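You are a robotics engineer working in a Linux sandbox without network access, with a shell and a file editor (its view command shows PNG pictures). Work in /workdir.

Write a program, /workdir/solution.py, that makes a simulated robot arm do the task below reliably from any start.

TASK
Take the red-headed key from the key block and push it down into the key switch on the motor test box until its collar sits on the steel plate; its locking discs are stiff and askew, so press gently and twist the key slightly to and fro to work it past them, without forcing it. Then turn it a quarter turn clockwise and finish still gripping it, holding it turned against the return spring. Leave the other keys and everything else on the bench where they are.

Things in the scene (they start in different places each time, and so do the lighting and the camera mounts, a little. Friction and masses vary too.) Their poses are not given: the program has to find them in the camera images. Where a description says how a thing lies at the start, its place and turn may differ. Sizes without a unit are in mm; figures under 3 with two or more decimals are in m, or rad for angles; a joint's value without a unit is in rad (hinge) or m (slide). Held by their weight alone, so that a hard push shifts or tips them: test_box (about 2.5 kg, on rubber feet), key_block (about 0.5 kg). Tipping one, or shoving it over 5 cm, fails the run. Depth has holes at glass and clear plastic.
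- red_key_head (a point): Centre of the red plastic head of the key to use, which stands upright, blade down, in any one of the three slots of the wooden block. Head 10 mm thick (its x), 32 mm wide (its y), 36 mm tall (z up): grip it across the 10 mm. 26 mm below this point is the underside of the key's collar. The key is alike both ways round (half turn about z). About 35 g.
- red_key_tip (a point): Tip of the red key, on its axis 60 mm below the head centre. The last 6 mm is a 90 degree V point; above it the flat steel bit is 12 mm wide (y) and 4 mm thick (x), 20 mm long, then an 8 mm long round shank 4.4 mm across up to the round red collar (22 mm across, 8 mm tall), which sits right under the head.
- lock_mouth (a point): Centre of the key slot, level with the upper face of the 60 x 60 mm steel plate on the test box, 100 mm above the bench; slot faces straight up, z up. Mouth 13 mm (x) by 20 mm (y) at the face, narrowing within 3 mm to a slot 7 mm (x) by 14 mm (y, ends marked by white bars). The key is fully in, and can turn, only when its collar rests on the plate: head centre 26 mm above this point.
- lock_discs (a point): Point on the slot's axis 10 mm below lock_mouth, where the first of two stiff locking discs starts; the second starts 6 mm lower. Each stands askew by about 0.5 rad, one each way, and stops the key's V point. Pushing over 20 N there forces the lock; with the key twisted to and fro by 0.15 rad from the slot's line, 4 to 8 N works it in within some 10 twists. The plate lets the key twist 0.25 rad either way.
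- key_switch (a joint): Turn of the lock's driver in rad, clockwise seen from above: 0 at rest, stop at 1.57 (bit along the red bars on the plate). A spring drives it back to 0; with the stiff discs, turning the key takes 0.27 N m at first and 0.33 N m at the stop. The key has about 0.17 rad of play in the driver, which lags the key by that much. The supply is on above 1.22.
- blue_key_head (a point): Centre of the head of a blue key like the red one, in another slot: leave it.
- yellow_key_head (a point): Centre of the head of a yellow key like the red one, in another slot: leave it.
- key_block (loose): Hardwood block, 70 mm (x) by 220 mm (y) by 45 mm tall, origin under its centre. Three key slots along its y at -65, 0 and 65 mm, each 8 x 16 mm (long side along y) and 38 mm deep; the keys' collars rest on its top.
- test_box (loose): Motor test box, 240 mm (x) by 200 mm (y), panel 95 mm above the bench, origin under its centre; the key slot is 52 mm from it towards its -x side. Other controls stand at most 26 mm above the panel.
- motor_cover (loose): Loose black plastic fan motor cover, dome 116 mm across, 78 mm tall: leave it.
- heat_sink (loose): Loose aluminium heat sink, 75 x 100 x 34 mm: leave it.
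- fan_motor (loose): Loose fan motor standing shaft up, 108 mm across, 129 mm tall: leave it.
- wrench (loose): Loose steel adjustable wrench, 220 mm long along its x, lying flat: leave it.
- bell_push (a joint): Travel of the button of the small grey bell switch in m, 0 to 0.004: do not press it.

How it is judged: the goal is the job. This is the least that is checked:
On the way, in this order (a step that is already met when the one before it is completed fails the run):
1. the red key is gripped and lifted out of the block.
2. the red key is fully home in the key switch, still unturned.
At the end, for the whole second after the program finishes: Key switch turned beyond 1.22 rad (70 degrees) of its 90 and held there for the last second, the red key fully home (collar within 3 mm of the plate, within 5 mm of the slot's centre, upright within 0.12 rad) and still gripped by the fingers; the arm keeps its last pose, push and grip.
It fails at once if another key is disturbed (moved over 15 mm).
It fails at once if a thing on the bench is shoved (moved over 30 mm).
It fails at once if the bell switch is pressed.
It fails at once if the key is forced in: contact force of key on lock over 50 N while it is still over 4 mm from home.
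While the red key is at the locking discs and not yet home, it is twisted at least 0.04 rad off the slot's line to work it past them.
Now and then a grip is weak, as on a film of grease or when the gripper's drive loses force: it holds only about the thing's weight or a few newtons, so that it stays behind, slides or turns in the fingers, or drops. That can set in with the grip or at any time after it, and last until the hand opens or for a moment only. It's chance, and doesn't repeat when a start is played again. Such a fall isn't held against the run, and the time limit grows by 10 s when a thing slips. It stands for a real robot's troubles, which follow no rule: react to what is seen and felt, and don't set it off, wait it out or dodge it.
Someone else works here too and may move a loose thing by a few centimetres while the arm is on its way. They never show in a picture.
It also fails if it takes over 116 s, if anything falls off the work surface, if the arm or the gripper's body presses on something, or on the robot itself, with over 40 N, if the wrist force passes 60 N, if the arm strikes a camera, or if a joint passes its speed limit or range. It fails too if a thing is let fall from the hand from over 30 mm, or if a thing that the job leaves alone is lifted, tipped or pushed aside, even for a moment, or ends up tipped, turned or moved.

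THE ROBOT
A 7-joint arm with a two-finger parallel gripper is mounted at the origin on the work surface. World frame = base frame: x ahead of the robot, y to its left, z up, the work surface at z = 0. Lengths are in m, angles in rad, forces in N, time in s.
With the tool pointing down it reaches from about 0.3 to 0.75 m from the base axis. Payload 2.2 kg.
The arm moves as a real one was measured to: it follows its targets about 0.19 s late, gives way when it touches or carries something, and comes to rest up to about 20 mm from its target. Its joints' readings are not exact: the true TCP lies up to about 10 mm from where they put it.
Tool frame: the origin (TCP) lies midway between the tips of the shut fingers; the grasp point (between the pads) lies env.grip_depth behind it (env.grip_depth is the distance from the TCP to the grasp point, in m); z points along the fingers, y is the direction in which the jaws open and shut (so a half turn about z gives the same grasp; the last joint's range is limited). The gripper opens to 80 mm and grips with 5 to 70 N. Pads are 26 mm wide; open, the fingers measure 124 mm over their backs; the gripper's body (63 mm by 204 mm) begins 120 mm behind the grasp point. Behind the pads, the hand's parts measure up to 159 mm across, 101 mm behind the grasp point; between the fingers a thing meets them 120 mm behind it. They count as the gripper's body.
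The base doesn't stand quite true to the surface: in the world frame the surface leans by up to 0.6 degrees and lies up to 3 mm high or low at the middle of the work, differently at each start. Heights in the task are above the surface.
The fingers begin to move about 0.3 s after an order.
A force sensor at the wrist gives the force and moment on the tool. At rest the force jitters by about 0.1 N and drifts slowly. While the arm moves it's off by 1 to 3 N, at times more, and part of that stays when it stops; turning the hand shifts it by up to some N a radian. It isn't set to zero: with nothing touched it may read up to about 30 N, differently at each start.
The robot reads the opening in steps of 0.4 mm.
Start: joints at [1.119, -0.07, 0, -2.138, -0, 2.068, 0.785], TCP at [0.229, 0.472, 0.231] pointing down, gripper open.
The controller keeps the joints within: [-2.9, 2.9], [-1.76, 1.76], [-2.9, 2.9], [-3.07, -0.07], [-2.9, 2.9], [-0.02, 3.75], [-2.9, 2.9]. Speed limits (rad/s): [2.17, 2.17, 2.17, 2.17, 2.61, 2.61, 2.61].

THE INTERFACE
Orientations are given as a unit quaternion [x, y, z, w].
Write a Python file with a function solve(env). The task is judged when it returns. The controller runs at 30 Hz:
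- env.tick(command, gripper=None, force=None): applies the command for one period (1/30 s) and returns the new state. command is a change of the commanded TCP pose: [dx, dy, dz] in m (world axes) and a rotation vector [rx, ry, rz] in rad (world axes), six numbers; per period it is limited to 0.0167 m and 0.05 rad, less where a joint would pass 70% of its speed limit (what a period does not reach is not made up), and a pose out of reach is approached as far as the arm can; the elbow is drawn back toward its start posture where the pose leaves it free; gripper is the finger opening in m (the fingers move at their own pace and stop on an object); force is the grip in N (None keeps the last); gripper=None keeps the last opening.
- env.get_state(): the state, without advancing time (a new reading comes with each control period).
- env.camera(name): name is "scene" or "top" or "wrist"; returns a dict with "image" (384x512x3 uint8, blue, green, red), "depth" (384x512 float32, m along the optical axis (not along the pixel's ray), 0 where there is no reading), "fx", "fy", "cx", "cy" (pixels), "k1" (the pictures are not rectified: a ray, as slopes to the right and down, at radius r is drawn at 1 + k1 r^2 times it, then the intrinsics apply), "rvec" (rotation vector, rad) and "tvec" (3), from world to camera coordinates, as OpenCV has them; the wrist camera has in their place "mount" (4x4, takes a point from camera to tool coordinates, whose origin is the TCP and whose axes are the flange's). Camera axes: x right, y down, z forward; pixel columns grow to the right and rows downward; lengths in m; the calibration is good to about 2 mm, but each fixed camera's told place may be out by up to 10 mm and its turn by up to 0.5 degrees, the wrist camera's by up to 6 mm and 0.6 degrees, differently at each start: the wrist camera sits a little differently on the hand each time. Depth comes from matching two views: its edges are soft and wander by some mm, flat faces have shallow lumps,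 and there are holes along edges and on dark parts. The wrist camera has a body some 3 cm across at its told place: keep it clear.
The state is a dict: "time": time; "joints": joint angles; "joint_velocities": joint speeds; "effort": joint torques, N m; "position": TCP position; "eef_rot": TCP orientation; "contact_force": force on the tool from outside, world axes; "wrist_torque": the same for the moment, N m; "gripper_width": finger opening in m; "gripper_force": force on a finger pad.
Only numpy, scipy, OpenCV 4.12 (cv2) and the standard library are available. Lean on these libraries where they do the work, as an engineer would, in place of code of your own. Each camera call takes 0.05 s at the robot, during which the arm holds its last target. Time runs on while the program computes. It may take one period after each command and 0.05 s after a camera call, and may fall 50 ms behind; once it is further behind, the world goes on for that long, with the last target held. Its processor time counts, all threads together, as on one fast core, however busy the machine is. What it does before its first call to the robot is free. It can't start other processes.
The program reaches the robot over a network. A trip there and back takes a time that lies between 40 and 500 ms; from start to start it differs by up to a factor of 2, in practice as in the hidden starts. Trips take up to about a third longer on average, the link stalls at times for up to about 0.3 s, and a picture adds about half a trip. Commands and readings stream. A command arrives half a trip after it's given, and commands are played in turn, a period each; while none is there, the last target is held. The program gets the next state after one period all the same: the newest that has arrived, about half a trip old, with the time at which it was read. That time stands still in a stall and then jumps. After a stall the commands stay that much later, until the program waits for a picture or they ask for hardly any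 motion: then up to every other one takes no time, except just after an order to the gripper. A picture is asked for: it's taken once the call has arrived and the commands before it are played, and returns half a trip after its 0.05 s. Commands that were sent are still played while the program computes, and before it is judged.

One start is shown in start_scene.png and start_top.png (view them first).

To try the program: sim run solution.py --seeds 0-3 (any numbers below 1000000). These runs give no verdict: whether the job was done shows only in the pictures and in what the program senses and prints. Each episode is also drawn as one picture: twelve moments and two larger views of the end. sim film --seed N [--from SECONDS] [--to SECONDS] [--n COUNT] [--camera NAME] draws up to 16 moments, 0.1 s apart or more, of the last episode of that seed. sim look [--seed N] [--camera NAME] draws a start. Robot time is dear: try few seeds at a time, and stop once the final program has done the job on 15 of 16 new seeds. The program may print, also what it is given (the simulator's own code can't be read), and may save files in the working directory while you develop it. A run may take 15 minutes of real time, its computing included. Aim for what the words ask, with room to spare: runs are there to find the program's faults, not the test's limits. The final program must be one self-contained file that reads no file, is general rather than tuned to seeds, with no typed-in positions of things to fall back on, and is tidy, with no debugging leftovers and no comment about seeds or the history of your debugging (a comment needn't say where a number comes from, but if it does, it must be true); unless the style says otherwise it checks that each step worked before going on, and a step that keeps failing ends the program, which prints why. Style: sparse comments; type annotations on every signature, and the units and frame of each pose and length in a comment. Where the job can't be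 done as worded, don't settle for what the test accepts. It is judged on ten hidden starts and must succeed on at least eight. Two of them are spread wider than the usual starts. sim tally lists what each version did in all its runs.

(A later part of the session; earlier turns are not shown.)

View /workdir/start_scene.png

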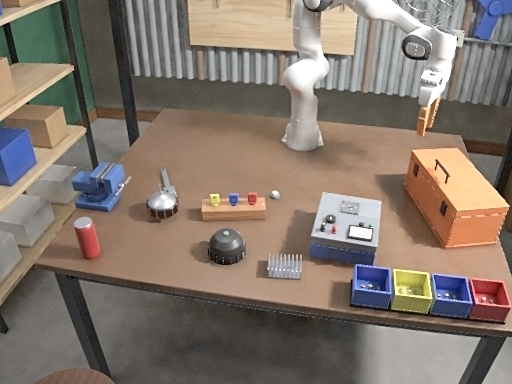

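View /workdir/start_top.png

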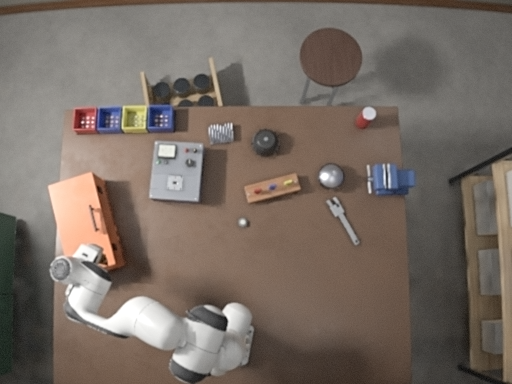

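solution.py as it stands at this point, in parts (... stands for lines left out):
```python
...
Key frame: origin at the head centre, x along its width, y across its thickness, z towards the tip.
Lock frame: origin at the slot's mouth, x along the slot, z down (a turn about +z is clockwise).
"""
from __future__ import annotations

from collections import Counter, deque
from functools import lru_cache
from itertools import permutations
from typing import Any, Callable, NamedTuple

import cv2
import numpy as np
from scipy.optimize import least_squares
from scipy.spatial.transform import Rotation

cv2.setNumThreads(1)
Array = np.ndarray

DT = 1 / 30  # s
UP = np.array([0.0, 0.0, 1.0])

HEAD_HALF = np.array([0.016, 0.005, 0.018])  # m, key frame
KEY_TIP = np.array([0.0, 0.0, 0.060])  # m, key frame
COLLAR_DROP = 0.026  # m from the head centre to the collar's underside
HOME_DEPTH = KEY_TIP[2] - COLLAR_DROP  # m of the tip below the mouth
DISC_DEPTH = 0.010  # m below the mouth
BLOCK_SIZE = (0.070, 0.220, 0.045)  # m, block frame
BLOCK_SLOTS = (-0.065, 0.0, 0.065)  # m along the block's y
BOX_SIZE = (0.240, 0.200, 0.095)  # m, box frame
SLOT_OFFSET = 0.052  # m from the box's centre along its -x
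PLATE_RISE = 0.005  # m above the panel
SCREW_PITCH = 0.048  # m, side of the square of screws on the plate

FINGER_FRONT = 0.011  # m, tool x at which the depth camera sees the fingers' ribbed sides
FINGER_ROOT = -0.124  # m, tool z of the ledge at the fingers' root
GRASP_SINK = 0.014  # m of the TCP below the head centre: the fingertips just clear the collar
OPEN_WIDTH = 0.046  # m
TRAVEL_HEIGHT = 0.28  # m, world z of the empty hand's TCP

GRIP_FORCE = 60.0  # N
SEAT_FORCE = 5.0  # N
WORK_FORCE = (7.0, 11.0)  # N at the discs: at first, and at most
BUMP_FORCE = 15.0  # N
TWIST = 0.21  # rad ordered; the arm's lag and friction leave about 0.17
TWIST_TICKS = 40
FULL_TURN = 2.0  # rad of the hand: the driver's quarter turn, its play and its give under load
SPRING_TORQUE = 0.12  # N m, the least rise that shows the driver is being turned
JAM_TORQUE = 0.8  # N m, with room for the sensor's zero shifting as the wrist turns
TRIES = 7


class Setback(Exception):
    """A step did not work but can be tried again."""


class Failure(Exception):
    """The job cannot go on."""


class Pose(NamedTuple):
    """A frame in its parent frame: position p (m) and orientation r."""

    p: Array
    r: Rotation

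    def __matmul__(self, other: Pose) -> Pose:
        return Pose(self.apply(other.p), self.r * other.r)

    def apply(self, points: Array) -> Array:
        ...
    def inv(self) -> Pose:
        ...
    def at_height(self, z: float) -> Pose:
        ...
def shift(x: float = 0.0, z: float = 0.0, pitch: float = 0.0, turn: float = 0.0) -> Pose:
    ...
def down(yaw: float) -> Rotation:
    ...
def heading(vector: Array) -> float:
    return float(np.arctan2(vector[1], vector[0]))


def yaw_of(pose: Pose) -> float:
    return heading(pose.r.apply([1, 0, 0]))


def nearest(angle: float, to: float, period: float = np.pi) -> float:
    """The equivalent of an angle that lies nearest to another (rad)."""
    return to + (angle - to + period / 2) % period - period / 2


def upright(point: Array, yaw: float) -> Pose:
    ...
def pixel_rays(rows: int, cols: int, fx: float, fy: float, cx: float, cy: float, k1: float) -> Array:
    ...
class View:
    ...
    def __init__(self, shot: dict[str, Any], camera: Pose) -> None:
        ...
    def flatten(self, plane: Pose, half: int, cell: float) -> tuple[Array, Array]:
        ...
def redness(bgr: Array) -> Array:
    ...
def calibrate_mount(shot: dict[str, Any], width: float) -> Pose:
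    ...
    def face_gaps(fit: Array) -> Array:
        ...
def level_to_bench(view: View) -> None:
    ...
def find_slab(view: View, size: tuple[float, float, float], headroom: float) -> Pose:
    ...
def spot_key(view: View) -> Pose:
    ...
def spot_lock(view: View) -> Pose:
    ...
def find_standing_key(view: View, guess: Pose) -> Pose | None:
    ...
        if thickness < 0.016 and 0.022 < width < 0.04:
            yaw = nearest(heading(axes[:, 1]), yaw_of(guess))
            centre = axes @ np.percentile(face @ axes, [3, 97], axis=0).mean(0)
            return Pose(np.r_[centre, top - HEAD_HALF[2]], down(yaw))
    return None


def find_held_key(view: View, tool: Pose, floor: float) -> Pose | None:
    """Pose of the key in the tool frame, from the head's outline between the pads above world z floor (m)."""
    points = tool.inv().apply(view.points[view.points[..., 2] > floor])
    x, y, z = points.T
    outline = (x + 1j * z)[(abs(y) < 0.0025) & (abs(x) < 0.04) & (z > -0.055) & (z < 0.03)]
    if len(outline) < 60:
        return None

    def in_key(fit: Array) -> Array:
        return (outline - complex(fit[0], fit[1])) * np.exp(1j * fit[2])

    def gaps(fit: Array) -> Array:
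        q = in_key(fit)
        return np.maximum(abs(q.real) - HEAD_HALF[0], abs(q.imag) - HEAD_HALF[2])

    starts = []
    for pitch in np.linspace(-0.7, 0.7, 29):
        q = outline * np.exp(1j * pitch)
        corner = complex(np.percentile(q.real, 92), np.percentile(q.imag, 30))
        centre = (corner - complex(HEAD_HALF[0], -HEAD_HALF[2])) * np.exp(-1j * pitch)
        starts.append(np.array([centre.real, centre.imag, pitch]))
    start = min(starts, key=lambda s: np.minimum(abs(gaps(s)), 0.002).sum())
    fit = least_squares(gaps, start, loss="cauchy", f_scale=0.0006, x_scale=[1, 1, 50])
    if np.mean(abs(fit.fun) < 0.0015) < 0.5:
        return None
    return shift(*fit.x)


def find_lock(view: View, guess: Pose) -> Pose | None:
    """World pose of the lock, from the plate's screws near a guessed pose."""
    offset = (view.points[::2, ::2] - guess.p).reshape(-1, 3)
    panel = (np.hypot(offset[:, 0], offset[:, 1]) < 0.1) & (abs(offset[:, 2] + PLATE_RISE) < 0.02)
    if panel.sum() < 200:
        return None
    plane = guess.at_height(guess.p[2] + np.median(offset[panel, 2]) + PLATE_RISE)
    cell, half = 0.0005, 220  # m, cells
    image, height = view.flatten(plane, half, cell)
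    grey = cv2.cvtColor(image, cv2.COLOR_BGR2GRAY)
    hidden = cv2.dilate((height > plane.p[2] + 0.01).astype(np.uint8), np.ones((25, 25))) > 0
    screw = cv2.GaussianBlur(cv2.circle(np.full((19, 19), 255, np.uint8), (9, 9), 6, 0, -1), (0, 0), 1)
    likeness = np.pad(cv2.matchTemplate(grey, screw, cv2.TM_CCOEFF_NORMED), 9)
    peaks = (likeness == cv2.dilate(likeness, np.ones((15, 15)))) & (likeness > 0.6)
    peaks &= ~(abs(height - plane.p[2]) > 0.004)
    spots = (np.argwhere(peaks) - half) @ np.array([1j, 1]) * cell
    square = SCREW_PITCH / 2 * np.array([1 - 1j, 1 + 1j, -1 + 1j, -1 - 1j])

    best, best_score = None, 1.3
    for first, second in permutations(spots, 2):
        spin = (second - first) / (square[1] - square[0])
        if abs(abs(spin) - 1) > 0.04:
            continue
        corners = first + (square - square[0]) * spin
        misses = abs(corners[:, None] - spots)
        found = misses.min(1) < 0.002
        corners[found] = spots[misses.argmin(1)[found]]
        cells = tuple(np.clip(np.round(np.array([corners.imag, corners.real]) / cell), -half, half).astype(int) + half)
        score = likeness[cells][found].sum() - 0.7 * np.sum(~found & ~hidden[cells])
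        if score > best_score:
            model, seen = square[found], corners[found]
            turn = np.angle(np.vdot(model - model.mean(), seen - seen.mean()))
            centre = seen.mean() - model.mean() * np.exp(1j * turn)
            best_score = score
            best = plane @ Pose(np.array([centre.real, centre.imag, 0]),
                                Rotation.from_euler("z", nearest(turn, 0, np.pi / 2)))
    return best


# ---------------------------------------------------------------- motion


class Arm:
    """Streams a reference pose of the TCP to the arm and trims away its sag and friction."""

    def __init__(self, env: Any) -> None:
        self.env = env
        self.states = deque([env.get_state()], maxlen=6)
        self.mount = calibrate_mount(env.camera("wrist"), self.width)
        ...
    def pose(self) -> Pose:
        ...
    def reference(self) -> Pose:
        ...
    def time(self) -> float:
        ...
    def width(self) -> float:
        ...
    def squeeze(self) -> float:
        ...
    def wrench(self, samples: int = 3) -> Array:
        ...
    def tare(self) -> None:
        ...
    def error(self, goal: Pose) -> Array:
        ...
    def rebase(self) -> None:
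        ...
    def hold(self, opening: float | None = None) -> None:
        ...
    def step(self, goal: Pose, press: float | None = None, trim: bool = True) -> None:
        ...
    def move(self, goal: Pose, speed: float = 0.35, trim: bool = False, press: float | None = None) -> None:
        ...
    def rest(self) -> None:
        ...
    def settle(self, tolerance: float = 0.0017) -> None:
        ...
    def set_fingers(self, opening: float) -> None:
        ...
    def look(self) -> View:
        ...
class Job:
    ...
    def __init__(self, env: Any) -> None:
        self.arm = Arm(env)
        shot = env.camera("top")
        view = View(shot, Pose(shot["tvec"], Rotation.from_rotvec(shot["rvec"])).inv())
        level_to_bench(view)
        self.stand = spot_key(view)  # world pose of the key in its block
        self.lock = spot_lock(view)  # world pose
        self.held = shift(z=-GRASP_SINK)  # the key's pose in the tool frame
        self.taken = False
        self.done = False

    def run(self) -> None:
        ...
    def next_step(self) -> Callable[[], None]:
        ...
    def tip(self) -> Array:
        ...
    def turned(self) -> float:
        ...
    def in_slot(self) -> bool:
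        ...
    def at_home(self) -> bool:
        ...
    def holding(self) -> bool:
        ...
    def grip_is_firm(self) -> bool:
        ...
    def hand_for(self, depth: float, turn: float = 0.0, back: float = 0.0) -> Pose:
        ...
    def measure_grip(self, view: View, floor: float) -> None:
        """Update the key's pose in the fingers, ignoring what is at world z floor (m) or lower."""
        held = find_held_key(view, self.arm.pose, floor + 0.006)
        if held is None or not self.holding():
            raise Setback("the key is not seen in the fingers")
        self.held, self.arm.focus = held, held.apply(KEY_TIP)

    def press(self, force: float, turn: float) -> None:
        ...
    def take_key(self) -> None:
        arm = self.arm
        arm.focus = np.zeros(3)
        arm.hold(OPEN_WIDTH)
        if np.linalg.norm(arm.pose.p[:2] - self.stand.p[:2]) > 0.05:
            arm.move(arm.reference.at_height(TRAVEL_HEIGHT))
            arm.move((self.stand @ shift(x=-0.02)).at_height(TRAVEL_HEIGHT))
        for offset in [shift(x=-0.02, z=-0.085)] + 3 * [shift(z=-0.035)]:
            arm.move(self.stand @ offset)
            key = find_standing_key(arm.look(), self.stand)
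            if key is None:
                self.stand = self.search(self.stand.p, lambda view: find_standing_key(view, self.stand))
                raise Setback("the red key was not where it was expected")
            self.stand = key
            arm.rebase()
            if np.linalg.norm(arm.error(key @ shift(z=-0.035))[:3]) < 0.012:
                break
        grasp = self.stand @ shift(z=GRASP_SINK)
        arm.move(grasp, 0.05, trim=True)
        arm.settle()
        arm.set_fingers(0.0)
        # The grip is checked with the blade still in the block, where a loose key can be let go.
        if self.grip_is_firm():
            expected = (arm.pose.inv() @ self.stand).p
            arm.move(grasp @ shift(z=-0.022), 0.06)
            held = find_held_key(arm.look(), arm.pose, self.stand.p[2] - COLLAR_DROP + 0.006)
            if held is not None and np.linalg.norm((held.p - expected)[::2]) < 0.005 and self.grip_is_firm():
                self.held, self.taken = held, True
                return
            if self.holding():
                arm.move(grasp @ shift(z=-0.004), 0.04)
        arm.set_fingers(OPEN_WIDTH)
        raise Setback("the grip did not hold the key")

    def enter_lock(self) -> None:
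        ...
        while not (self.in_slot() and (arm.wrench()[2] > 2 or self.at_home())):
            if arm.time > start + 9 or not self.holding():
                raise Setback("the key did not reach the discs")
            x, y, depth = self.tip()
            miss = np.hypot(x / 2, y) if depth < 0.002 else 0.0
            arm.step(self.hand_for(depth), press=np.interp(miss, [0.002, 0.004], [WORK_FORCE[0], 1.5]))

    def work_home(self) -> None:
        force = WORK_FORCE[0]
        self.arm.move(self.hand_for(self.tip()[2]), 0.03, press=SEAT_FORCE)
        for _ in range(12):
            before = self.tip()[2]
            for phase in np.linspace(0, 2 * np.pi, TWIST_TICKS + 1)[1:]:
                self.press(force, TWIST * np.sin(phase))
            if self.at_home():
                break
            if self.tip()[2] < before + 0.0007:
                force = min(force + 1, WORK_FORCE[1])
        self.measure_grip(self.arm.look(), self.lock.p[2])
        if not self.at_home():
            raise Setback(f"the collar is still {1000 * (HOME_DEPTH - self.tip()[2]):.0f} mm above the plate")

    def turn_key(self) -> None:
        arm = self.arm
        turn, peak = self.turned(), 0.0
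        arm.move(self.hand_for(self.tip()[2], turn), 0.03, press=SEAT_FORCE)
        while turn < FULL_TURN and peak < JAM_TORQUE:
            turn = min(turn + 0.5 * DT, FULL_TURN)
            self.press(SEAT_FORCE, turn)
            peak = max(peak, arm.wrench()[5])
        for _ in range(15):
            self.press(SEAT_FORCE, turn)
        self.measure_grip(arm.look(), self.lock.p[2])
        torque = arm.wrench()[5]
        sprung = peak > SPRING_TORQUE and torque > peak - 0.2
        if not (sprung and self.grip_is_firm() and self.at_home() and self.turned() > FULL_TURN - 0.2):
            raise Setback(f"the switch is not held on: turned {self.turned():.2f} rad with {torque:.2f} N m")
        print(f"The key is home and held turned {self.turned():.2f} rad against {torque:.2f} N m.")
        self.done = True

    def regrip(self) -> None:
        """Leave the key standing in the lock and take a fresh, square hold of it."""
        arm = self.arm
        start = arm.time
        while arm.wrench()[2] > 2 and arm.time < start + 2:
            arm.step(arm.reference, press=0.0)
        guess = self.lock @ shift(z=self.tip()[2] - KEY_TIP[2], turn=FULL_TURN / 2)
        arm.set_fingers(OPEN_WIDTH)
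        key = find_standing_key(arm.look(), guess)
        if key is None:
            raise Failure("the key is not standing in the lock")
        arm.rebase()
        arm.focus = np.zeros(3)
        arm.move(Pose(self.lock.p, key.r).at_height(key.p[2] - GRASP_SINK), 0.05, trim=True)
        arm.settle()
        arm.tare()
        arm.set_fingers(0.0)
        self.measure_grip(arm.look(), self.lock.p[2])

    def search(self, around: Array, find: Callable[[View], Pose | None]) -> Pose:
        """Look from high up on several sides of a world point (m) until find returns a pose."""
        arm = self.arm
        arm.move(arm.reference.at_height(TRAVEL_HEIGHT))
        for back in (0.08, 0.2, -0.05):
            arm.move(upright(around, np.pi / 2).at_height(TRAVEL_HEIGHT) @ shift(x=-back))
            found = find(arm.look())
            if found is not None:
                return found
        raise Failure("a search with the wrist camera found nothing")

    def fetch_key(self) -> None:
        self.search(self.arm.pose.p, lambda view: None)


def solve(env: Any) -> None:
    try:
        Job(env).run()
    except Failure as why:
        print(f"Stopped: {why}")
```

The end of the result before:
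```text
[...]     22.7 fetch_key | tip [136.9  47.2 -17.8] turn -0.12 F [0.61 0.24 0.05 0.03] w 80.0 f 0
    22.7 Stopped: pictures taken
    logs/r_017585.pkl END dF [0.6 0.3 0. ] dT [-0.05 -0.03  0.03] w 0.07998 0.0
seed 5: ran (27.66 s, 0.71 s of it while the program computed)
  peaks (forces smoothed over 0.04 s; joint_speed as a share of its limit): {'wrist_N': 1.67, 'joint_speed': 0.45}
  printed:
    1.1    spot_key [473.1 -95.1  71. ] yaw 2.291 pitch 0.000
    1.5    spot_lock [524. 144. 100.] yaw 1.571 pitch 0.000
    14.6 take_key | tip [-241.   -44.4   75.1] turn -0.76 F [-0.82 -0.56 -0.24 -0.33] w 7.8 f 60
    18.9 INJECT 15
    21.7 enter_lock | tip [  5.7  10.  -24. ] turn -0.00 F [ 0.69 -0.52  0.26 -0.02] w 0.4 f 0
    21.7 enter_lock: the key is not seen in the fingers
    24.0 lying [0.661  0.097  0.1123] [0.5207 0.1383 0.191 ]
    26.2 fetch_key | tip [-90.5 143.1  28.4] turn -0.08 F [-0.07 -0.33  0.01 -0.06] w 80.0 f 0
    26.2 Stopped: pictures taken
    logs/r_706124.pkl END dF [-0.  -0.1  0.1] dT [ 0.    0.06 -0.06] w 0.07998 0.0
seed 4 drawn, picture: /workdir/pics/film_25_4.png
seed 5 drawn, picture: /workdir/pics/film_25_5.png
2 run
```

```bash
cd /workdir; cp logs/r_017585.pkl logs/d_4.pkl; cp logs/r_706124.pkl logs/d_5.pkl; python3 -c "
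import pickle,cv2,numpy as np
R=[]
for f in'45':
    l,p,m=pickle.load(open('logs/d_%s.pkl'%f,'rb'));R.append(np.hstack([cv2.resize(c['image'],None,fx=2,fy=2,interpolation=cv2.INTER_CUBIC) for c in p[-2:]]))
cv2.imwrite('v.png',np.vstack(R))"
```

View /workdir/v.png

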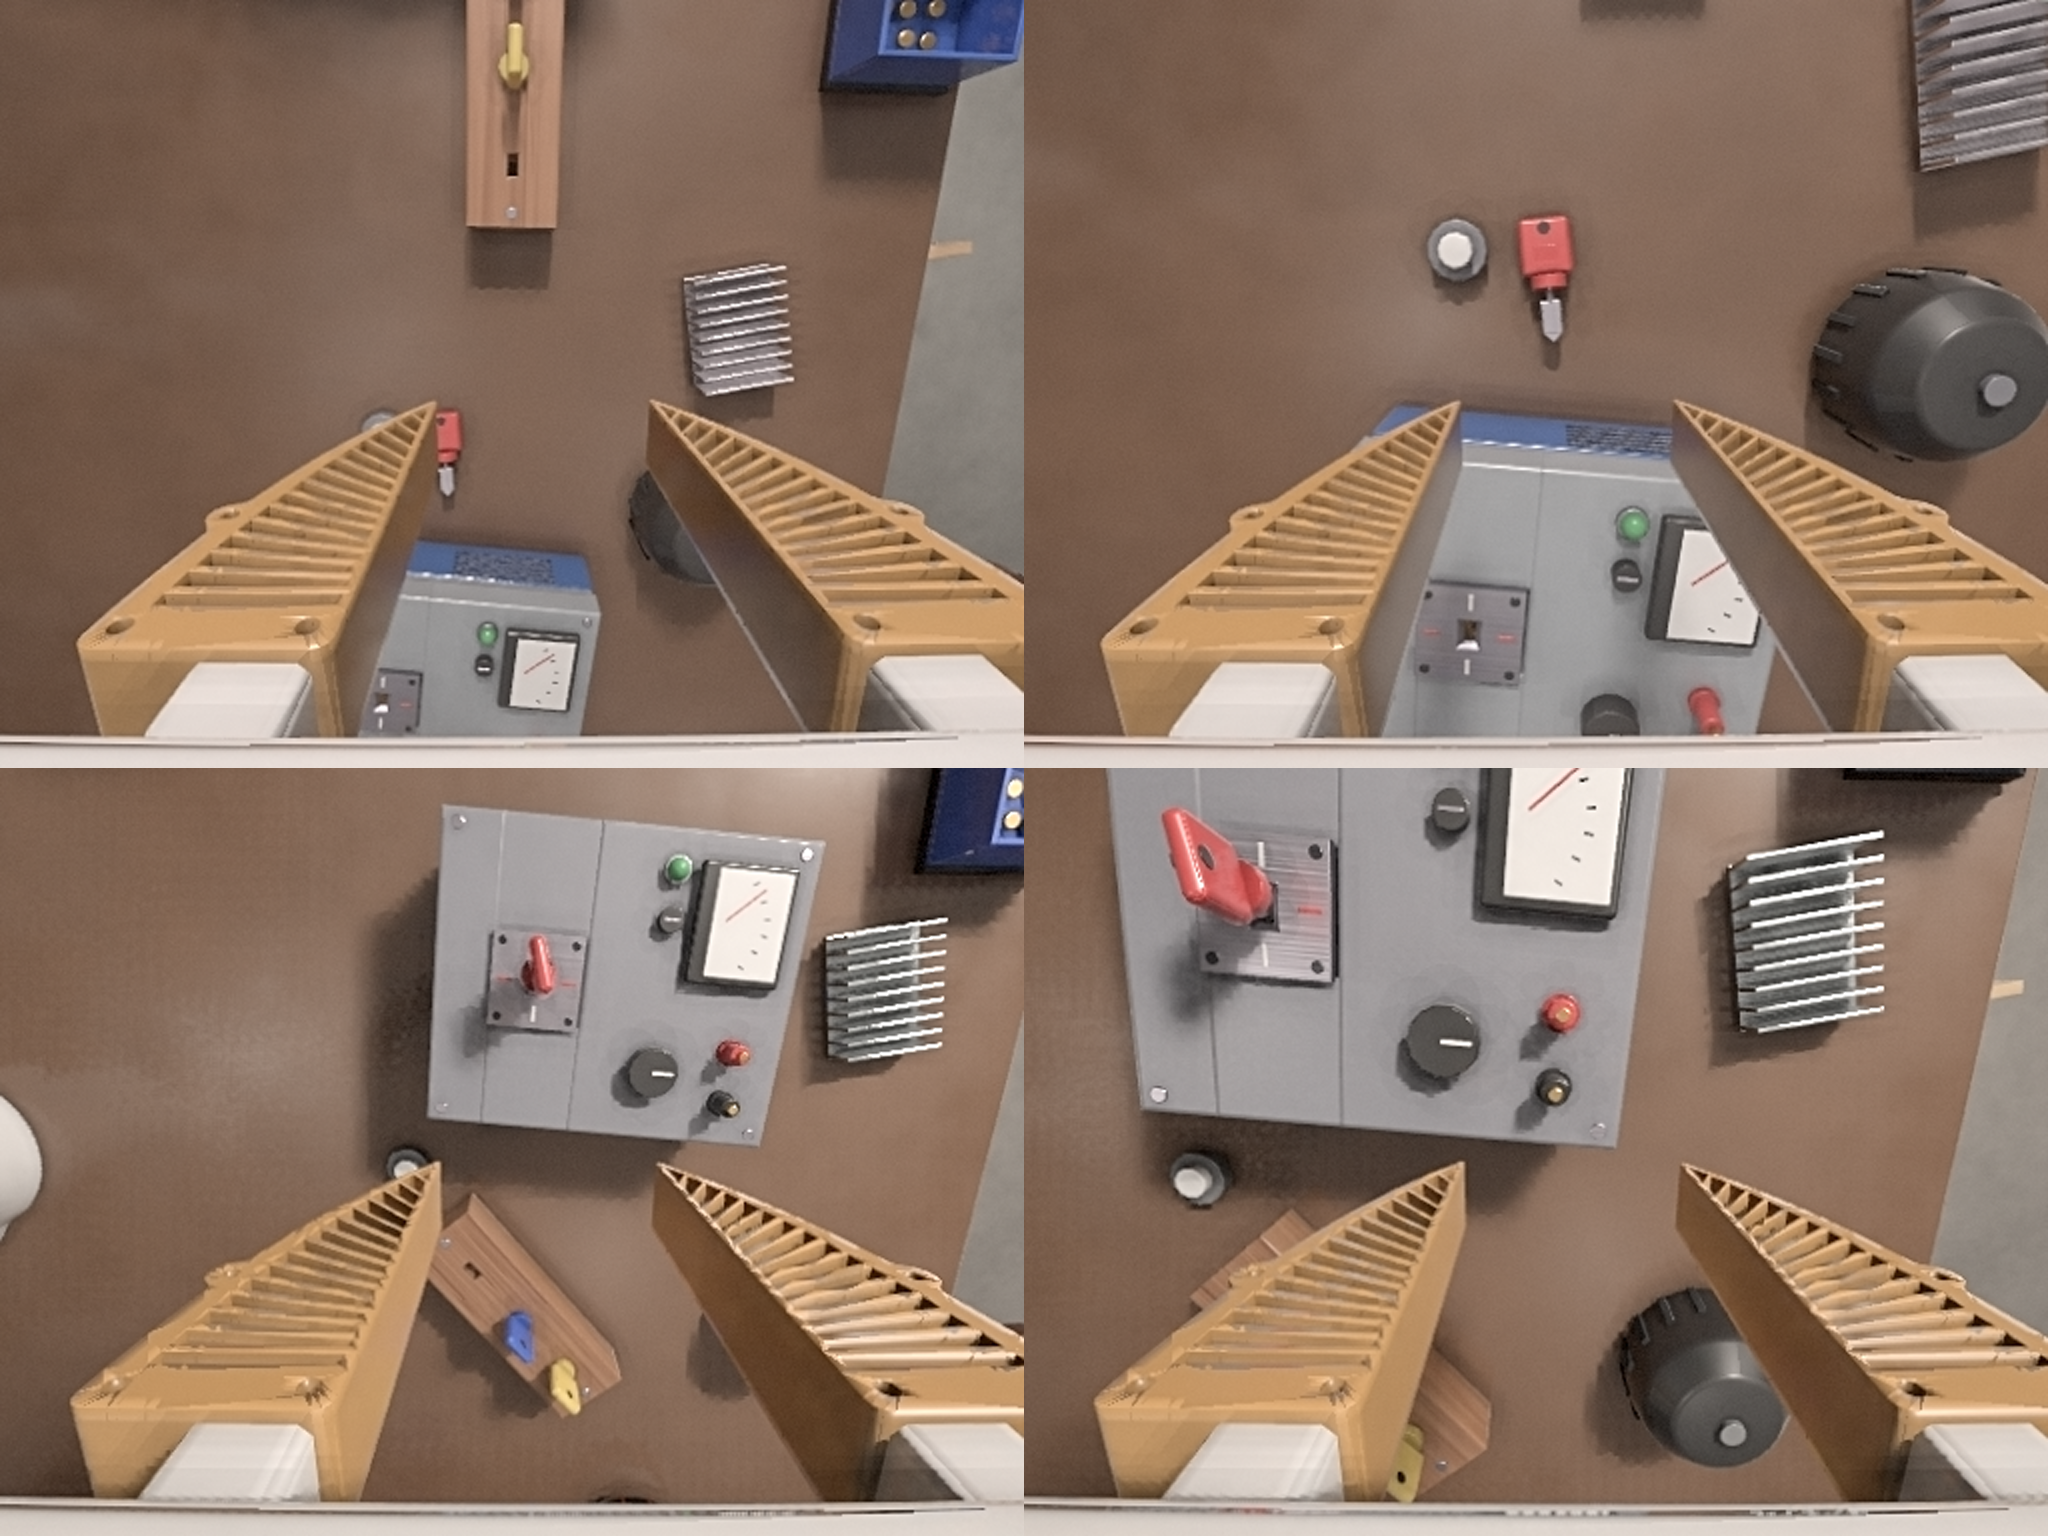

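```bash
cd /workdir; python3 - <<'E'
s=open('solution.py').read()
def between(a,b,new):
    global s
    i=s.index(a); j=s.index(b,i); s=s[:i]+new+s[j:]
def rep(a,b):
    global s
    assert s.count(a)==1,(a,s.count(a)); s=s.replace(a,b)
rep("import permutations","import permutations, product")
rep("COLLAR_DROP = 0.026","""COLLAR_RADIUS = 0.011  # m
COLLAR_DROP = 0.026""")
between("TRAVEL_HEIGHT =","class Setback",'''TRAVEL_HEIGHT = 0.28  # m, world z of the empty hand's TCP
CARRY_HEIGHT = 0.22  # m, world z of the TCP while the hand tilts
# Room the open hand needs (m, tool frame): distance behind the TCP, least x, greatest x, greatest |y|.
HAND_OUTLINE = np.array([[-0.003, -0.018, 0.018, 0.031], [0.11, -0.018, 0.018, 0.075], [0.12, -0.045, 0.045, 0.115],
                         [0.16, -0.045, 0.1, 0.115], [0.22, -0.06, 0.1, 0.115], [0.38, -0.12, 0.12, 0.12]])

# The arm's modified Denavit-Hartenberg links: a (m), d (m), alpha (quarter turns).
LINKS = ((0, 0.333, 0), (0, 0, -1), (0, 0.316, 1), (0.0825, 0, 1), (-0.0825, 0.384, -1), (0, 0, 1), (0.088, 0.3123, 1))
JOINT_LOW = np.array([-2.9, -1.76, -2.9, -3.07, -2.9, -0.02, -2.9])  # rad
JOINT_HIGH = np.array([2.9, 1.76, 2.9, -0.5, 2.9, 3.75, 2.9])  # rad; the elbow is straight near -0.5

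GRIP_FORCE = 60.0  # N
SEAT_FORCE = 5.0  # N
WORK_FORCE = (7.0, 10.0)  # N at the discs: at first, and at most
BUMP_FORCE = 15.0  # N
TWIST = (0.21, 0.25)  # rad ordered, at first and at most; the arm's lag and friction take 0.04 off
TWIST_TICKS = 40
FULL_TURN = 2.0  # rad of the hand: the driver's quarter turn, its play and its give under load
SPRING_TORQUE = 0.1  # N m, the least load that shows the driver is being turned
JAM_TORQUE = 0.5  # N m
TORQUE_DRIFT = 0.8  # N m by which the sensor's zero may shift per rad of turn
TRIES = 7


''')
between("def find_held_key","def find_lock",'''def find_lying_key(view: View) -> Pose | None:
    """World pose (y down) of the red key lying on its flat side."""
    count, labels, stats, _ = cv2.connectedComponentsWithStats((redness(view.image) > 0.25).astype(np.uint8))
    cell, half = 0.001, 40  # m, cells
    for label in np.flatnonzero(stats[1:, cv2.CC_STAT_AREA] > 150) + 1:
        points = view.points[(labels == label) & np.isfinite(view.points[..., 2])].astype(float)
        if len(points) < 100 or np.ptp(np.percentile(points[:, 2], [10, 90])) > 0.018:
            continue
        middle = np.median(points, axis=0)
        red = redness(view.flatten(Pose(middle, Rotation.identity()), half, cell)[0]) > 0.25
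        spots = (np.argwhere(red)[:, ::-1] - half).astype(np.float32) * cell
        centre, sides, degrees = cv2.minAreaRect(spots)
        if not (0.027 < min(sides) < 0.039 and 0.039 < max(sides) < 0.052):
            continue
        yaw = np.radians(degrees) + (np.pi / 2 if sides[1] > sides[0] else 0)
        along = (spots - centre) @ [np.cos(yaw), np.sin(yaw)]
        if np.sum(along > 0.015) > np.sum(along < -0.015):  # the collar's end is the narrower one
            yaw += np.pi
        level = Pose(middle + [*centre, 0], Rotation.from_euler("z", yaw)) @ shift(x=-0.004)
        local = level.inv().apply(points)
        face = local[abs(local[:, :2]).max(1) < 0.012]
        slope, rise = np.polyfit(face[:, 0], face[:, 2], 1)
        laid = Rotation.from_euler("zy", [-np.pi / 2, np.pi / 2 - np.arctan(slope)])
        return level @ Pose((rise - HEAD_HALF[1]) * UP, laid)
    return None


def find_held_key(view: View, tool: Pose, guess: Pose, floor: float) -> Pose | None:
    """Pose of the key in the tool frame, from its outline between the pads, clear of world z floor (m)."""
    axis = guess.r.apply(UP)
    prior = np.array([guess.p[0], guess.p[2], np.arctan2(axis[0], axis[2])])  # x, z (m) and pitch (rad)
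    quarters = round(yaw_of(shift(*prior).inv() @ guess) / (np.pi / 2))
    head, blade = (HEAD_HALF[1], 0.002) if quarters % 2 else (HEAD_HALF[0], 0.006)  # half widths (m)
    parts = ((head, 0.0, HEAD_HALF[2]), (COLLAR_RADIUS, 0.022, 0.004), (blade, 0.043, 0.017))

    def gaps(fit: Array, outline: Array) -> Array:
        q = (outline - complex(fit[0], fit[1])) * np.exp(1j * fit[2])
        return np.min([np.maximum(abs(q.real) - w, abs(q.imag - z) - h) for w, z, h in parts], axis=0)

    x, y, z = tool.inv().apply(view.points[view.points[..., 2] > floor + 0.006]).T
    cut = (x + 1j * z)[abs(y) < 0.0025]
    outline = cut[(abs(cut + 0.012j) < 0.045) | (gaps(prior, cut) < 0.008)]
    if len(outline) < 60:
        return None
    starts = []
    for pitch in prior[2] + np.linspace(-0.7, 0.7, 29):
        q = outline * np.exp(1j * pitch)
        corner = complex(np.percentile(q.real, 92), np.percentile(q.imag, 30))
        centre = (corner - complex(head, -HEAD_HALF[2])) * np.exp(-1j * pitch)
        starts.append(np.array([centre.real, centre.imag, pitch]))
    cornered = min(starts, key=lambda s: np.minimum(abs(gaps(s, outline)), 0.002).sum())
    fit = min((least_squares(gaps, start, loss="cauchy", f_scale=0.0006, x_scale=[1, 1, 50], args=(outline,))
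               for start in (prior, cornered)), key=lambda f: f.cost)
    if np.mean(abs(fit.fun) < 0.0015) < 0.5:
        return None
    return shift(*fit.x) @ shift(turn=quarters * np.pi / 2)


''')
rep("    count, labels, stats, _ = cv2.connectedComponentsWithStats((redness","    _, labels, stats, _ = cv2.connectedComponentsWithStats((redness")
between("    best, best_score = None, 1.3","# ---------------------------------------------------------------- motion",'''    shade = cv2.blur(grey, (25, 13)) / (cv2.blur(grey, (61, 61)) + 1.0)

    def cells(places: Array) -> tuple[Array, ...]:
        return tuple(np.clip(np.round([places.imag / cell, places.real / cell]), -half, half).astype(int) + half)

    best, best_score = None, 1.3
    for first, second in permutations(spots, 2):
        spin = (second - first) / (square[1] - square[0])
        if abs(abs(spin) - 1) > 0.04:
            continue
        corners = first + (square - square[0]) * spin
        misses = abs(corners[:, None] - spots)
        found = misses.min(1) < 0.002
        model, seen = square[found], spots[misses.argmin(1)[found]]
        missing = np.sum(~found & ~hidden[cells(corners)])
        score = likeness[cells(seen)].sum() - 0.7 * missing + max(0, 1 - shade[cells(corners.mean())])
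        if score > best_score:
            turn = np.angle(np.vdot(model - model.mean(), seen - seen.mean()))
            centre = seen.mean() - model.mean() * np.exp(1j * turn)
            best_score = score
            best = plane @ Pose(np.array([centre.real, centre.imag, 0]),
                                Rotation.from_euler("z", nearest(turn, 0, np.pi / 2)))
    return best


''')
rep("-1 - 1j])\n\n    shade","-1 - 1j])\n    shade")
rep("class Arm:",'''def link_frames(joints: Array) -> list[Array]:
    """World transforms (4x4, m) of the links at the joint angles (rad); the last is the tool frame."""
    frames = [np.eye(4)]
    for (a, d, lean), angle in zip(LINKS, joints - [0, 0, 0, 0, 0, 0, np.pi / 4]):
        c, s, level = np.cos(angle), np.sin(angle), 1 - abs(lean)
        frames.append(frames[-1] @ [[c, -s, 0, a], [s * level, c * level, -lean, -d * lean],
                                    [s * lean, c * lean, level, d * level], [0, 0, 0, 1]])
    return frames[1:]


def joints_for(hand: Pose) -> tuple[Array, float]:
    """Elbow-up joint angles for a TCP pose and their margin to the limits (rad), negative if unusable."""
    target = np.c_[hand.r.as_matrix(), hand.p]
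    base = heading(hand.apply(-0.3 * UP))
    roll = base - heading(hand.r.apply([0, 1, 0])) - np.pi / 4
    fit = least_squares(lambda q: ((link_frames(np.insert(q, 2, 0))[-1][:3] - target) * [1, 1, 1, 3]).ravel(),
                        [base, 0.3, -2.0, 0.0, 2.3, roll], method="lm", xtol=1e-4, ftol=1e-3)
    joints = nearest(np.insert(fit.x, 2, 0), (JOINT_LOW + JOINT_HIGH) / 2, 2 * np.pi)
    wrist = link_frames(joints)[4][:3, 3]
    if fit.cost > 1e-6 or wrist[2] < 0.16 or np.hypot(*wrist[:2]) < 0.25:
        return joints, -1.0
    return joints, float(np.minimum(joints - JOINT_LOW, JOINT_HIGH - joints).min())


def hand_fits(hand: Pose, obstacles: Array) -> bool:
    """Whether the open hand can come straight down to a TCP pose without meeting world points (m)."""
    x, y, z = hand.inv().apply(np.vstack([obstacles - lift * UP for lift in np.arange(0, 0.15, 0.02)])).T
    low, high, side = (np.interp(-z, HAND_OUTLINE[:, 0], column, 0, 0) for column in HAND_OUTLINE.T[1:])
    if np.sum((x > low) & (x < high) & (abs(y) < side)) > 3:
        return False
    return all(joints_for(pose)[1] > 0.1 for pose in (hand, hand.at_height(CARRY_HEIGHT)))


def edge_grasp(key: Pose, lean: float) -> Pose:
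    """TCP pose that takes a lying key by the head's edges, the fingers at lean (rad, signed) to its axis."""
    turn = key.r * (shift(pitch=lean) @ shift(turn=np.sign(lean) * np.pi / 2)).r.inv()
    fingers = turn.apply(UP)
    corner = 0.013 * np.hypot(*fingers[:2])  # m by which a tilted pad hangs below the TCP
    return Pose(key.p + 0.012 * fingers, turn).at_height(floor_under(key) + corner)


def floor_under(key: Pose) -> float:
    """World z (m) of the surface on which a lying key's collar rests."""
    return key.apply(0.022 * UP)[2] - COLLAR_RADIUS


class Arm:''')
rep("def nearest(angle: float, to: float, period: float = np.pi) -> float:","def nearest(angle: Any, to: Any, period: float = np.pi) -> Any:".replace("Any","float | Array"))
between("    def move(","    def rest(",'''    def move(self, goal: Pose, speed: float = 0.35, trim: bool = False, press: float | None = None,
             via: Sequence[Rotation] = ()) -> None:
        """Go smoothly to a TCP pose at up to speed (m/s), arcing round the base, through the via orientations."""
        start, force = self.reference, self.wrench()[:3]
        turns = Rotation.concatenate([start.r, *via, goal.r])
        orientation = Slerp(np.linspace(0, 1, len(turns)), turns)
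        here, there = complex(*start.p[:2]), complex(*goal.p[:2])
        length = np.linalg.norm(goal.p - start.p)
        angle = (turns[1:] * turns[:-1].inv()).magnitude().sum() + abs(np.angle(there / here))
        duration = max(0.2, 1.5 * length / speed, np.sqrt(5 * length), 1.3 * angle)
        for phase in np.linspace(0, 1, int(duration / DT) + 1)[1:]:
            share = phase * phase * (3 - 2 * phase)
            place = here * (there / here) ** share
            position = np.array([place.real, place.imag, start.p[2] + share * (goal.p[2] - start.p[2])])
            self.step(Pose(position, orientation(share)), press, trim or press is not None)
            if np.linalg.norm(self.wrench()[:3] - force) > BUMP_FORCE:
                for past in reversed(list(self.trail)):
                    self.step(past, trim=False)
                raise Setback("the hand met something")

    def swing(self, goal: Pose) -> None:
        """A move with a large change of tilt: the hand turns the way its joints can follow."""
        path = np.linspace(self.states[-1]["joints"], joints_for(goal)[0], 12)[1:-1]
        self.move(goal, via=[Rotation.from_matrix(link_frames(q)[-1][:3, :3]) for q in path])
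        self.rest()
        self.rebase()

    def touch_down(self, goal: Pose) -> None:
        """Come straight down to a TCP pose, feeling for the surface over the last millimetres."""
        self.move(goal.at_height(goal.p[2] + 0.035), 0.15, trim=True)
        self.settle(0.003)
        self.tare()
        self.move(goal.at_height(goal.p[2] + 0.01), 0.04, trim=True)
        start = self.time
        while self.wrench(6)[2] < 1.5 and self.pose.p[2] > goal.p[2] - 0.006 and self.time < start + 4:
            self.step(self.reference, press=SEAT_FORCE)
        self.rebase()

''')
rep("Any, Callable, NamedTuple","Any, Callable, NamedTuple, Sequence")
rep("import Rotation\n","import Rotation, Slerp\n")
rep("        self.stand = spot_key(view)","        self.scenery = view.points[::2, ::2].reshape(-1, 3)  # world points (m)\n        self.stand = spot_key(view)")
rep("find_held_key(view, self.arm.pose, floor + 0.006)","find_held_key(view, self.arm.pose, self.held, floor)")
rep("find_held_key(arm.look(), arm.pose, self.stand.p[2] - COLLAR_DROP + 0.006)","find_held_key(arm.look(), arm.pose, shift(z=-GRASP_SINK), self.stand.p[2] - COLLAR_DROP)")
between("    def work_home(","        self.measure_grip(self.arm.look()",'''    def work_home(self) -> None:
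        self.arm.move(self.hand_for(self.tip()[2]), 0.03, press=SEAT_FORCE)
        stalls = 0
        for _ in range(12):
            before = self.tip()[2]
            force, twist = (np.interp(stalls, [0, 3], span) for span in (WORK_FORCE, TWIST))
            for phase in np.linspace(0, 2 * np.pi, TWIST_TICKS + 1)[1:]:
                self.press(force, twist * np.sin(phase))
            if self.at_home():
                break
            stalls += int(self.tip()[2] < before + 0.0007)
''')
between("    def turn_key(","def solve(",'''    def turn_key(self) -> None:
        arm = self.arm
        first = min(self.turned(), 0.5)
        arm.move(self.hand_for(self.tip()[2], first), 0.03, press=SEAT_FORCE)
        zero, loads = arm.wrench(6)[5], []
        for turn in np.arange(first, FULL_TURN + 0.25, 0.5 * DT):
            self.press(SEAT_FORCE, min(turn, FULL_TURN))
            loads.append((self.turned() - first, arm.wrench()[5] - zero))
            if loads[-1][1] > JAM_TORQUE + TORQUE_DRIFT * abs(loads[-1][0]):
                raise Setback("the key jammed as it was turned")
        self.measure_grip(arm.look(), self.lock.p[2])
        if not (self.grip_is_firm() and self.at_home() and self.turned() > FULL_TURN - 0.15):
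            raise Setback(f"the key is not held home and turned ({self.turned():.2f} rad)")
        # The sensor's zero shifts in step with the turn, so the load is the intercept of torque against angle.
        angles, torques = np.array(loads).T
        steady = (angles > 0.55) & (angles < 1.2)
        load = np.polyfit(angles[steady], torques[steady], 1)[1]
        if load < SPRING_TORQUE:
            raise Failure(f"the key is home and turned, but the spring was not felt ({load:.2f} N m)")
        print(f"The key is home and held turned {self.turned():.2f} rad against about {load:.2f} N m.")
        self.done = True

    def regrip(self) -> None:
        """Leave the key standing in the lock and take a fresh, square hold of it."""
        arm = self.arm
        start = arm.time
        while arm.wrench()[2] > 2 and arm.time < start + 2:
            arm.step(arm.reference, press=0.0)
        key = self.lock @ shift(z=self.tip()[2] - KEY_TIP[2])
        tilted = arm.pose.r.apply(UP)[2] > -0.9
        arm.set_fingers(0.07 if tilted else OPEN_WIDTH)
        if tilted:
            arm.rebase()
            arm.move(arm.pose.at_height(CARRY_HEIGHT), 0.15)
            arm.hold(OPEN_WIDTH)
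            arm.swing(key.at_height(CARRY_HEIGHT))
        self.grip_in_lock(key)

    def grip_in_lock(self, guess: Pose) -> None:
        """Grip the key that stands in the lock near a guessed world pose, from above it."""
        arm = self.arm
        view = arm.look()
        key = find_standing_key(view, Pose(guess.p, self.lock.r) @ shift(turn=FULL_TURN / 2))
        arm.rebase()
        if key is None:
            arm.move(arm.pose.at_height(CARRY_HEIGHT), 0.15)
            raise Setback("the key is not standing in the lock")
        self.lock = find_lock(view, self.lock) or self.lock
        self.held, arm.focus = shift(z=-GRASP_SINK), np.zeros(3)
        arm.move(Pose(self.lock.p, key.r).at_height(key.p[2] - GRASP_SINK), 0.05, trim=True)
        arm.settle()
        arm.tare()
        arm.set_fingers(0.0)
        self.measure_grip(arm.look(), self.lock.p[2])

    def search(self, around: Array, find: Callable[[View], Pose | None]) -> Pose:
        """Look down on a world point (m), then along the bench from it, until find returns a pose."""
        arm = self.arm
        arm.rebase()
        arm.move(arm.pose.at_height(max(arm.pose.p[2], CARRY_HEIGHT)), 0.2)
        for y in around[1] + np.copysign(0.22, around[1]) * np.array([0, -1, -2, 1, -3, 2, -4]):
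            if y == around[1] or abs(y) < 0.55:
                arm.swing(Pose(np.array([np.clip(around[0], 0.4, 0.5), y - 0.07, TRAVEL_HEIGHT]), down(np.pi / 2)))
                found = find(arm.look())
                if found is not None:
                    return found
        raise Failure("a search of the bench with the wrist camera found nothing")

    def locate_fallen(self, view: View) -> Pose | None:
        """World pose of the key, lying anywhere or standing in the lock or the block."""
        for place in (self.lock @ shift(z=-0.038), self.stand):
            key = find_standing_key(view, place)
            if key is not None and np.linalg.norm(key.p - place.p) < 0.05:
                return key
        return find_lying_key(view)

    def fetch_key(self) -> None:
        """Get the key back after it has fallen."""
        arm = self.arm
        arm.focus = np.zeros(3)
        arm.hold(OPEN_WIDTH)
        key = self.search(arm.pose.p, self.locate_fallen)
        if key.r.apply(UP)[2] > -0.9:
            self.pick_up(key)
        elif key.p[2] < self.lock.p[2]:
            self.stand, self.taken = key, False
        else:
            arm.move(Pose(key.p, self.lock.r).at_height(CARRY_HEIGHT))
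            self.grip_in_lock(key)

    def pick_up(self, guess: Pose) -> None:
        """Lift a lying key with the hand tilted, so that tilting it the other way points the blade down."""
        arm = self.arm
        arm.move(Pose(guess.p, arm.reference.r).at_height(CARRY_HEIGHT) @ shift(x=-0.06))
        view = arm.look()
        arm.rebase()
        key = find_lying_key(view)
        if key is None:
            raise Setback("the fallen key was lost from sight")
        grasp, better = self.tilted_grasp(key, view), None
        if grasp is None:
            grasp, better = self.plan_shunt(key, view)
        arm.swing(grasp.at_height(CARRY_HEIGHT))
        arm.touch_down(grasp)
        arm.set_fingers(0.0)
        self.held = grasp.inv() @ key
        if abs(arm.width - 2 * HEAD_HALF[0]) > 0.006 or arm.squeeze < GRIP_FORCE / 2:
            arm.set_fingers(OPEN_WIDTH)
            raise Setback("no firm grip on the fallen key")
        arm.move(arm.reference.at_height(CARRY_HEIGHT), 0.2)
        if better is not None:
            arm.swing(better.at_height(CARRY_HEIGHT))
            arm.touch_down(better)
            arm.set_fingers(OPEN_WIDTH)
            return
        above = self.lock @ shift(z=-0.06 - KEY_TIP[2])
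        self.held = max((self.held, self.held @ shift(turn=np.pi)), key=lambda h: joints_for(above @ h.inv())[1])
        arm.swing(self.hand_for(-0.06))

    def obstacles(self, key: Pose, view: View) -> Array:
        """World points (m) of what stands around a lying key, without the key and the robot."""
        far = self.scenery[np.linalg.norm(self.scenery[:, :2] - key.p[:2], axis=1) > 0.09]
        points = np.vstack([view.points[::3, ::3].reshape(-1, 3), far])
        points = points[(points[:, 2] > floor_under(key) + 0.009) & (points[:, 2] < CARRY_HEIGHT - 0.02)]
        x, _, z = key.inv().apply(points).T
        points = points[((abs(x) > 0.021) | (abs(z - 0.021) > 0.045)) & (np.hypot(x, z) < 0.45)]
        return points[KDTree(points).query(points, k=6)[0][:, -1] < 0.015]

    def tilted_grasp(self, key: Pose, view: View) -> Pose | None:
        """A TCP pose for a lying key that has room and lets the arm stand the key in the lock."""
        obstacles = self.obstacles(key, view)
        for lean, side in product((0.85, 0.75, 0.95, 0.6), (1, -1)):
            grasp = edge_grasp(key, side * lean)
            if grasp.r.apply(UP)[2] < -0.52 and hand_fits(grasp, obstacles):
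                stood = (self.lock @ shift(z=-0.045, turn=turn) @ key.inv() @ grasp for turn in (0, np.pi))
                if any(hand_fits(hand, np.empty((0, 3))) for hand in stood):
                    return grasp
        return None

    def plan_shunt(self, key: Pose, view: View) -> tuple[Pose, Pose]:
        """Upright TCP poses to take an awkwardly lying key and to lay it on the panel beside the plate."""
        lean = np.arccos(-key.r.apply(UP)[2])
        grasps = [g for g in (edge_grasp(key, lean), edge_grasp(key, -lean)) if hand_fits(g, self.obstacles(key, view))]
        for grasp, bearing, side in product(grasps, (np.pi / 2, -np.pi / 2, np.pi), (1, -1)):
            spot = self.lock.apply(np.array([side * 0.062, -0.015, PLATE_RISE - key.p[2] + floor_under(key)]))
            spin = yaw_of(self.lock) - np.pi / 2 + bearing - heading(key.r.apply(UP))
            laid = Pose(spot, Rotation.from_euler("z", spin) * key.r)
            release = laid @ key.inv() @ grasp
            if hand_fits(release, self.obstacles(laid, view)) and self.tilted_grasp(laid, view):
                return grasp, release
        raise Failure("the key has fallen where the hand cannot get at it")


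''')
rep("from scipy.spatial.transform","from scipy.spatial import KDTree\nfrom scipy.spatial.transform")
open('solution.py','w').write(s)
E
cat > off.py <<'E'
from solution import *
import pickle,glob,time
np.set_printoptions(precision=2,suppress=True,linewidth=200)
def pose(c): return Pose(c['state']['position'],Rotation.from_quat(c['state']['eef_rot']))
class E:
    def __init__(s,p): s.p=p
    def get_state(s): return s.p[0]['state']
    def camera(s,n): return [c for c in s.p if c['name']==n][0]
if __name__=='__main__':
  D=[]
  for f in sorted(glob.glob('logs/r_*')):
    l,p,m=pickle.load(open(f,'rb'));j=Job(E(p));w=[c for c in p if c['name']=='wrist'];d=(j.arm.mount.p-w[0]['mount'][:3,3])*1e3;D.append(d);o=[];H=[]
    for c in w:
        v=View(c,pose(c)@j.arm.mount)
        if np.linalg.norm(pose(c).p[:2]-j.lock.p[:2])<.07:
            L=find_lock(v,j.lock);o.append(None if L is None else (L.p[:2]*1e3).round().astype(int))
        if .005<c['state']['gripper_width']<.011:
            h=find_held_key(v,pose(c),shift(z=-.014),.105 if pose(c).p[2]>.1 else .05);H.append(h.apply(KEY_TIP)*1e3)
    print(f,d,*o,np.ptp(H,axis=0))
  print(np.mean(D,0),np.std(D,0))
  for f in'45':
    l,p,m=pickle.load(open('logs/d_%s.pkl'%f,'rb'));j=Job(E(p))
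    for c in p[-2:]:
        v=View(c,pose(c)@j.arm.mount);k=j.locate_fallen(v);print(k and (k.p*1e3,k.r.as_matrix().T.ravel(),floor_under(k)))
    if f=='4':
        v.points[v.points[...,2]>.14]=np.nan;j.lock=find_lock(v,j.lock)
        t=time.process_time();g=j.tilted_grasp(k,v);print(g and (g.p,g.r.apply(UP),joints_for(g)),time.process_time()-t)
        t=time.process_time();g=j.plan_shunt(k,v);print([(x.p,x.r.apply(UP),joints_for(x)) for x in g],time.process_time()-t)
E
OMP_NUM_THREADS=1 python3 off.py
```

```text
logs/r_017585.pkl [-4.31 -1.28 -7.07] [ 477 -273] [0. 0. 0.]
logs/r_265572.pkl [-3.11 -2.08  0.11] [602 153] [601 154] [600 155] [600 153] [1.02 0.   0.2 ]
logs/r_289025.pkl [-2.21 -3.05  1.9 ] [593 239] [592 240] [591 241] [592 240] [592 240] [592 240] [591 240] [591 240] [591 240] [591 240] [1.52 0.   0.24]
logs/r_319650.pkl [ 1.59 -1.85 -4.45] [ 394 -357] [ 395 -357] [ 396 -356] [ 397 -356] [1.19 0.   0.1 ]
logs/r_405551.pkl [-1.39 -3.2  -0.37] [ 480 -288] [ 462 -298] [ 462 -298] [ 463 -297] [ 464 -297] [3.05 0.   0.25]
logs/r_706124.pkl [-7.12 -2.82 -4.27] [532 146] [532 145] [533 146] [2.31 0.   1.43]
logs/r_734318.pkl [ 2.22 -1.74 -3.57] [533 172] [549 163] [548 164] [549 162] [1.29 0.   0.11]
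logs/r_752049.pkl [-2.97  1.14 -1.18] [ 383 -205] [ 384 -204] [ 385 -202] [ 386 -203] [1.13 0.   0.15]
logs/r_806372.pkl [-1.42 -3.29  0.65] [512 112] [512 112] [511 113] [513 113] [513 113] [513 113] [513 113] [513 113] [513 113] [513 113] [1.78 0.   0.32]
logs/r_816920.pkl [-1.56  1.6  -0.76] [ 403 -292] [ 413 -278] [ 413 -278] [ 414 -277] [ 415 -278] [2.5  0.   4.11]
logs/r_882690.pkl [-0.69  3.17 -1.28] [571 332] [570 332] [569 333] [569 331] [1.79 0.   0.1 ]
logs/r_909134.pkl [ 0.83  2.27 -5.27] [583 -70] [583 -69] [583 -68] [583 -69] [583 -69] [583 -69] [583 -69] [583 -69] [583 -69] [583 -69] [2.2 0.  0.2]
logs/r_919291.pkl [ 0.63 -3.94 -0.58] [ 606 -211] [ 607 -211] [ 608 -210] [ 608 -210] [1.13 0.   0.16]
logs/r_932566.pkl [-4.32 -1.53  1.22] [ 500 -249] [ 500 -248] [ 500 -248] [ 501 -247] [ 501 -248] [ 501 -248] [ 501 -248] [ 501 -248] [ 501 -248] [ 501 -248] [ 501 -248] [1.89 0.   0.31]
[-1.7  -1.19 -1.78] [2.48 2.2  2.59]
None
(array([523.31, -64.14,  12.93]), array([-1.  , -0.07, -0.  ,  0.01, -0.18, -0.98,  0.07, -0.98,  0.18]), np.float64(0.005852331192901697))
(array([ 0.52, -0.07,  0.02]), array([ 0.06, -0.78, -0.62]), (array([ 0.25,  0.51,  0.  , -2.14, -1.07,  2.07,  0.23]), 0.9256608029700959)) 0.03430543899999883
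[(array([ 0.52, -0.06,  0.01]), array([ 0.,  0., -1.]), (array([-0.12,  0.31,  0.  , -2.31, -0.  ,  2.62,  2.16]), 0.7370635818184303)), (array([ 0.47, -0.21,  0.1 ]), array([-0., -0., -1.]), (array([-0.42,  0.08,  0.  , -2.33, -0.  ,  2.4 , -1.1 ]), 0.744413795933411))] 0.06527854499999997
(array([533.33, 150.17, 144.27]), array([-0.15,  0.99,  0.  ,  0.99,  0.15,  0.  ,  0.  ,  0.  , -1.  ]), np.float64(0.11126825118064883))
(array([534.17, 152.41, 141.99]), array([-0.21,  0.98,  0.  ,  0.98,  0.21,  0.  ,  0.  ,  0.  , -1.  ]), np.float64(0.10899227017164233))
```

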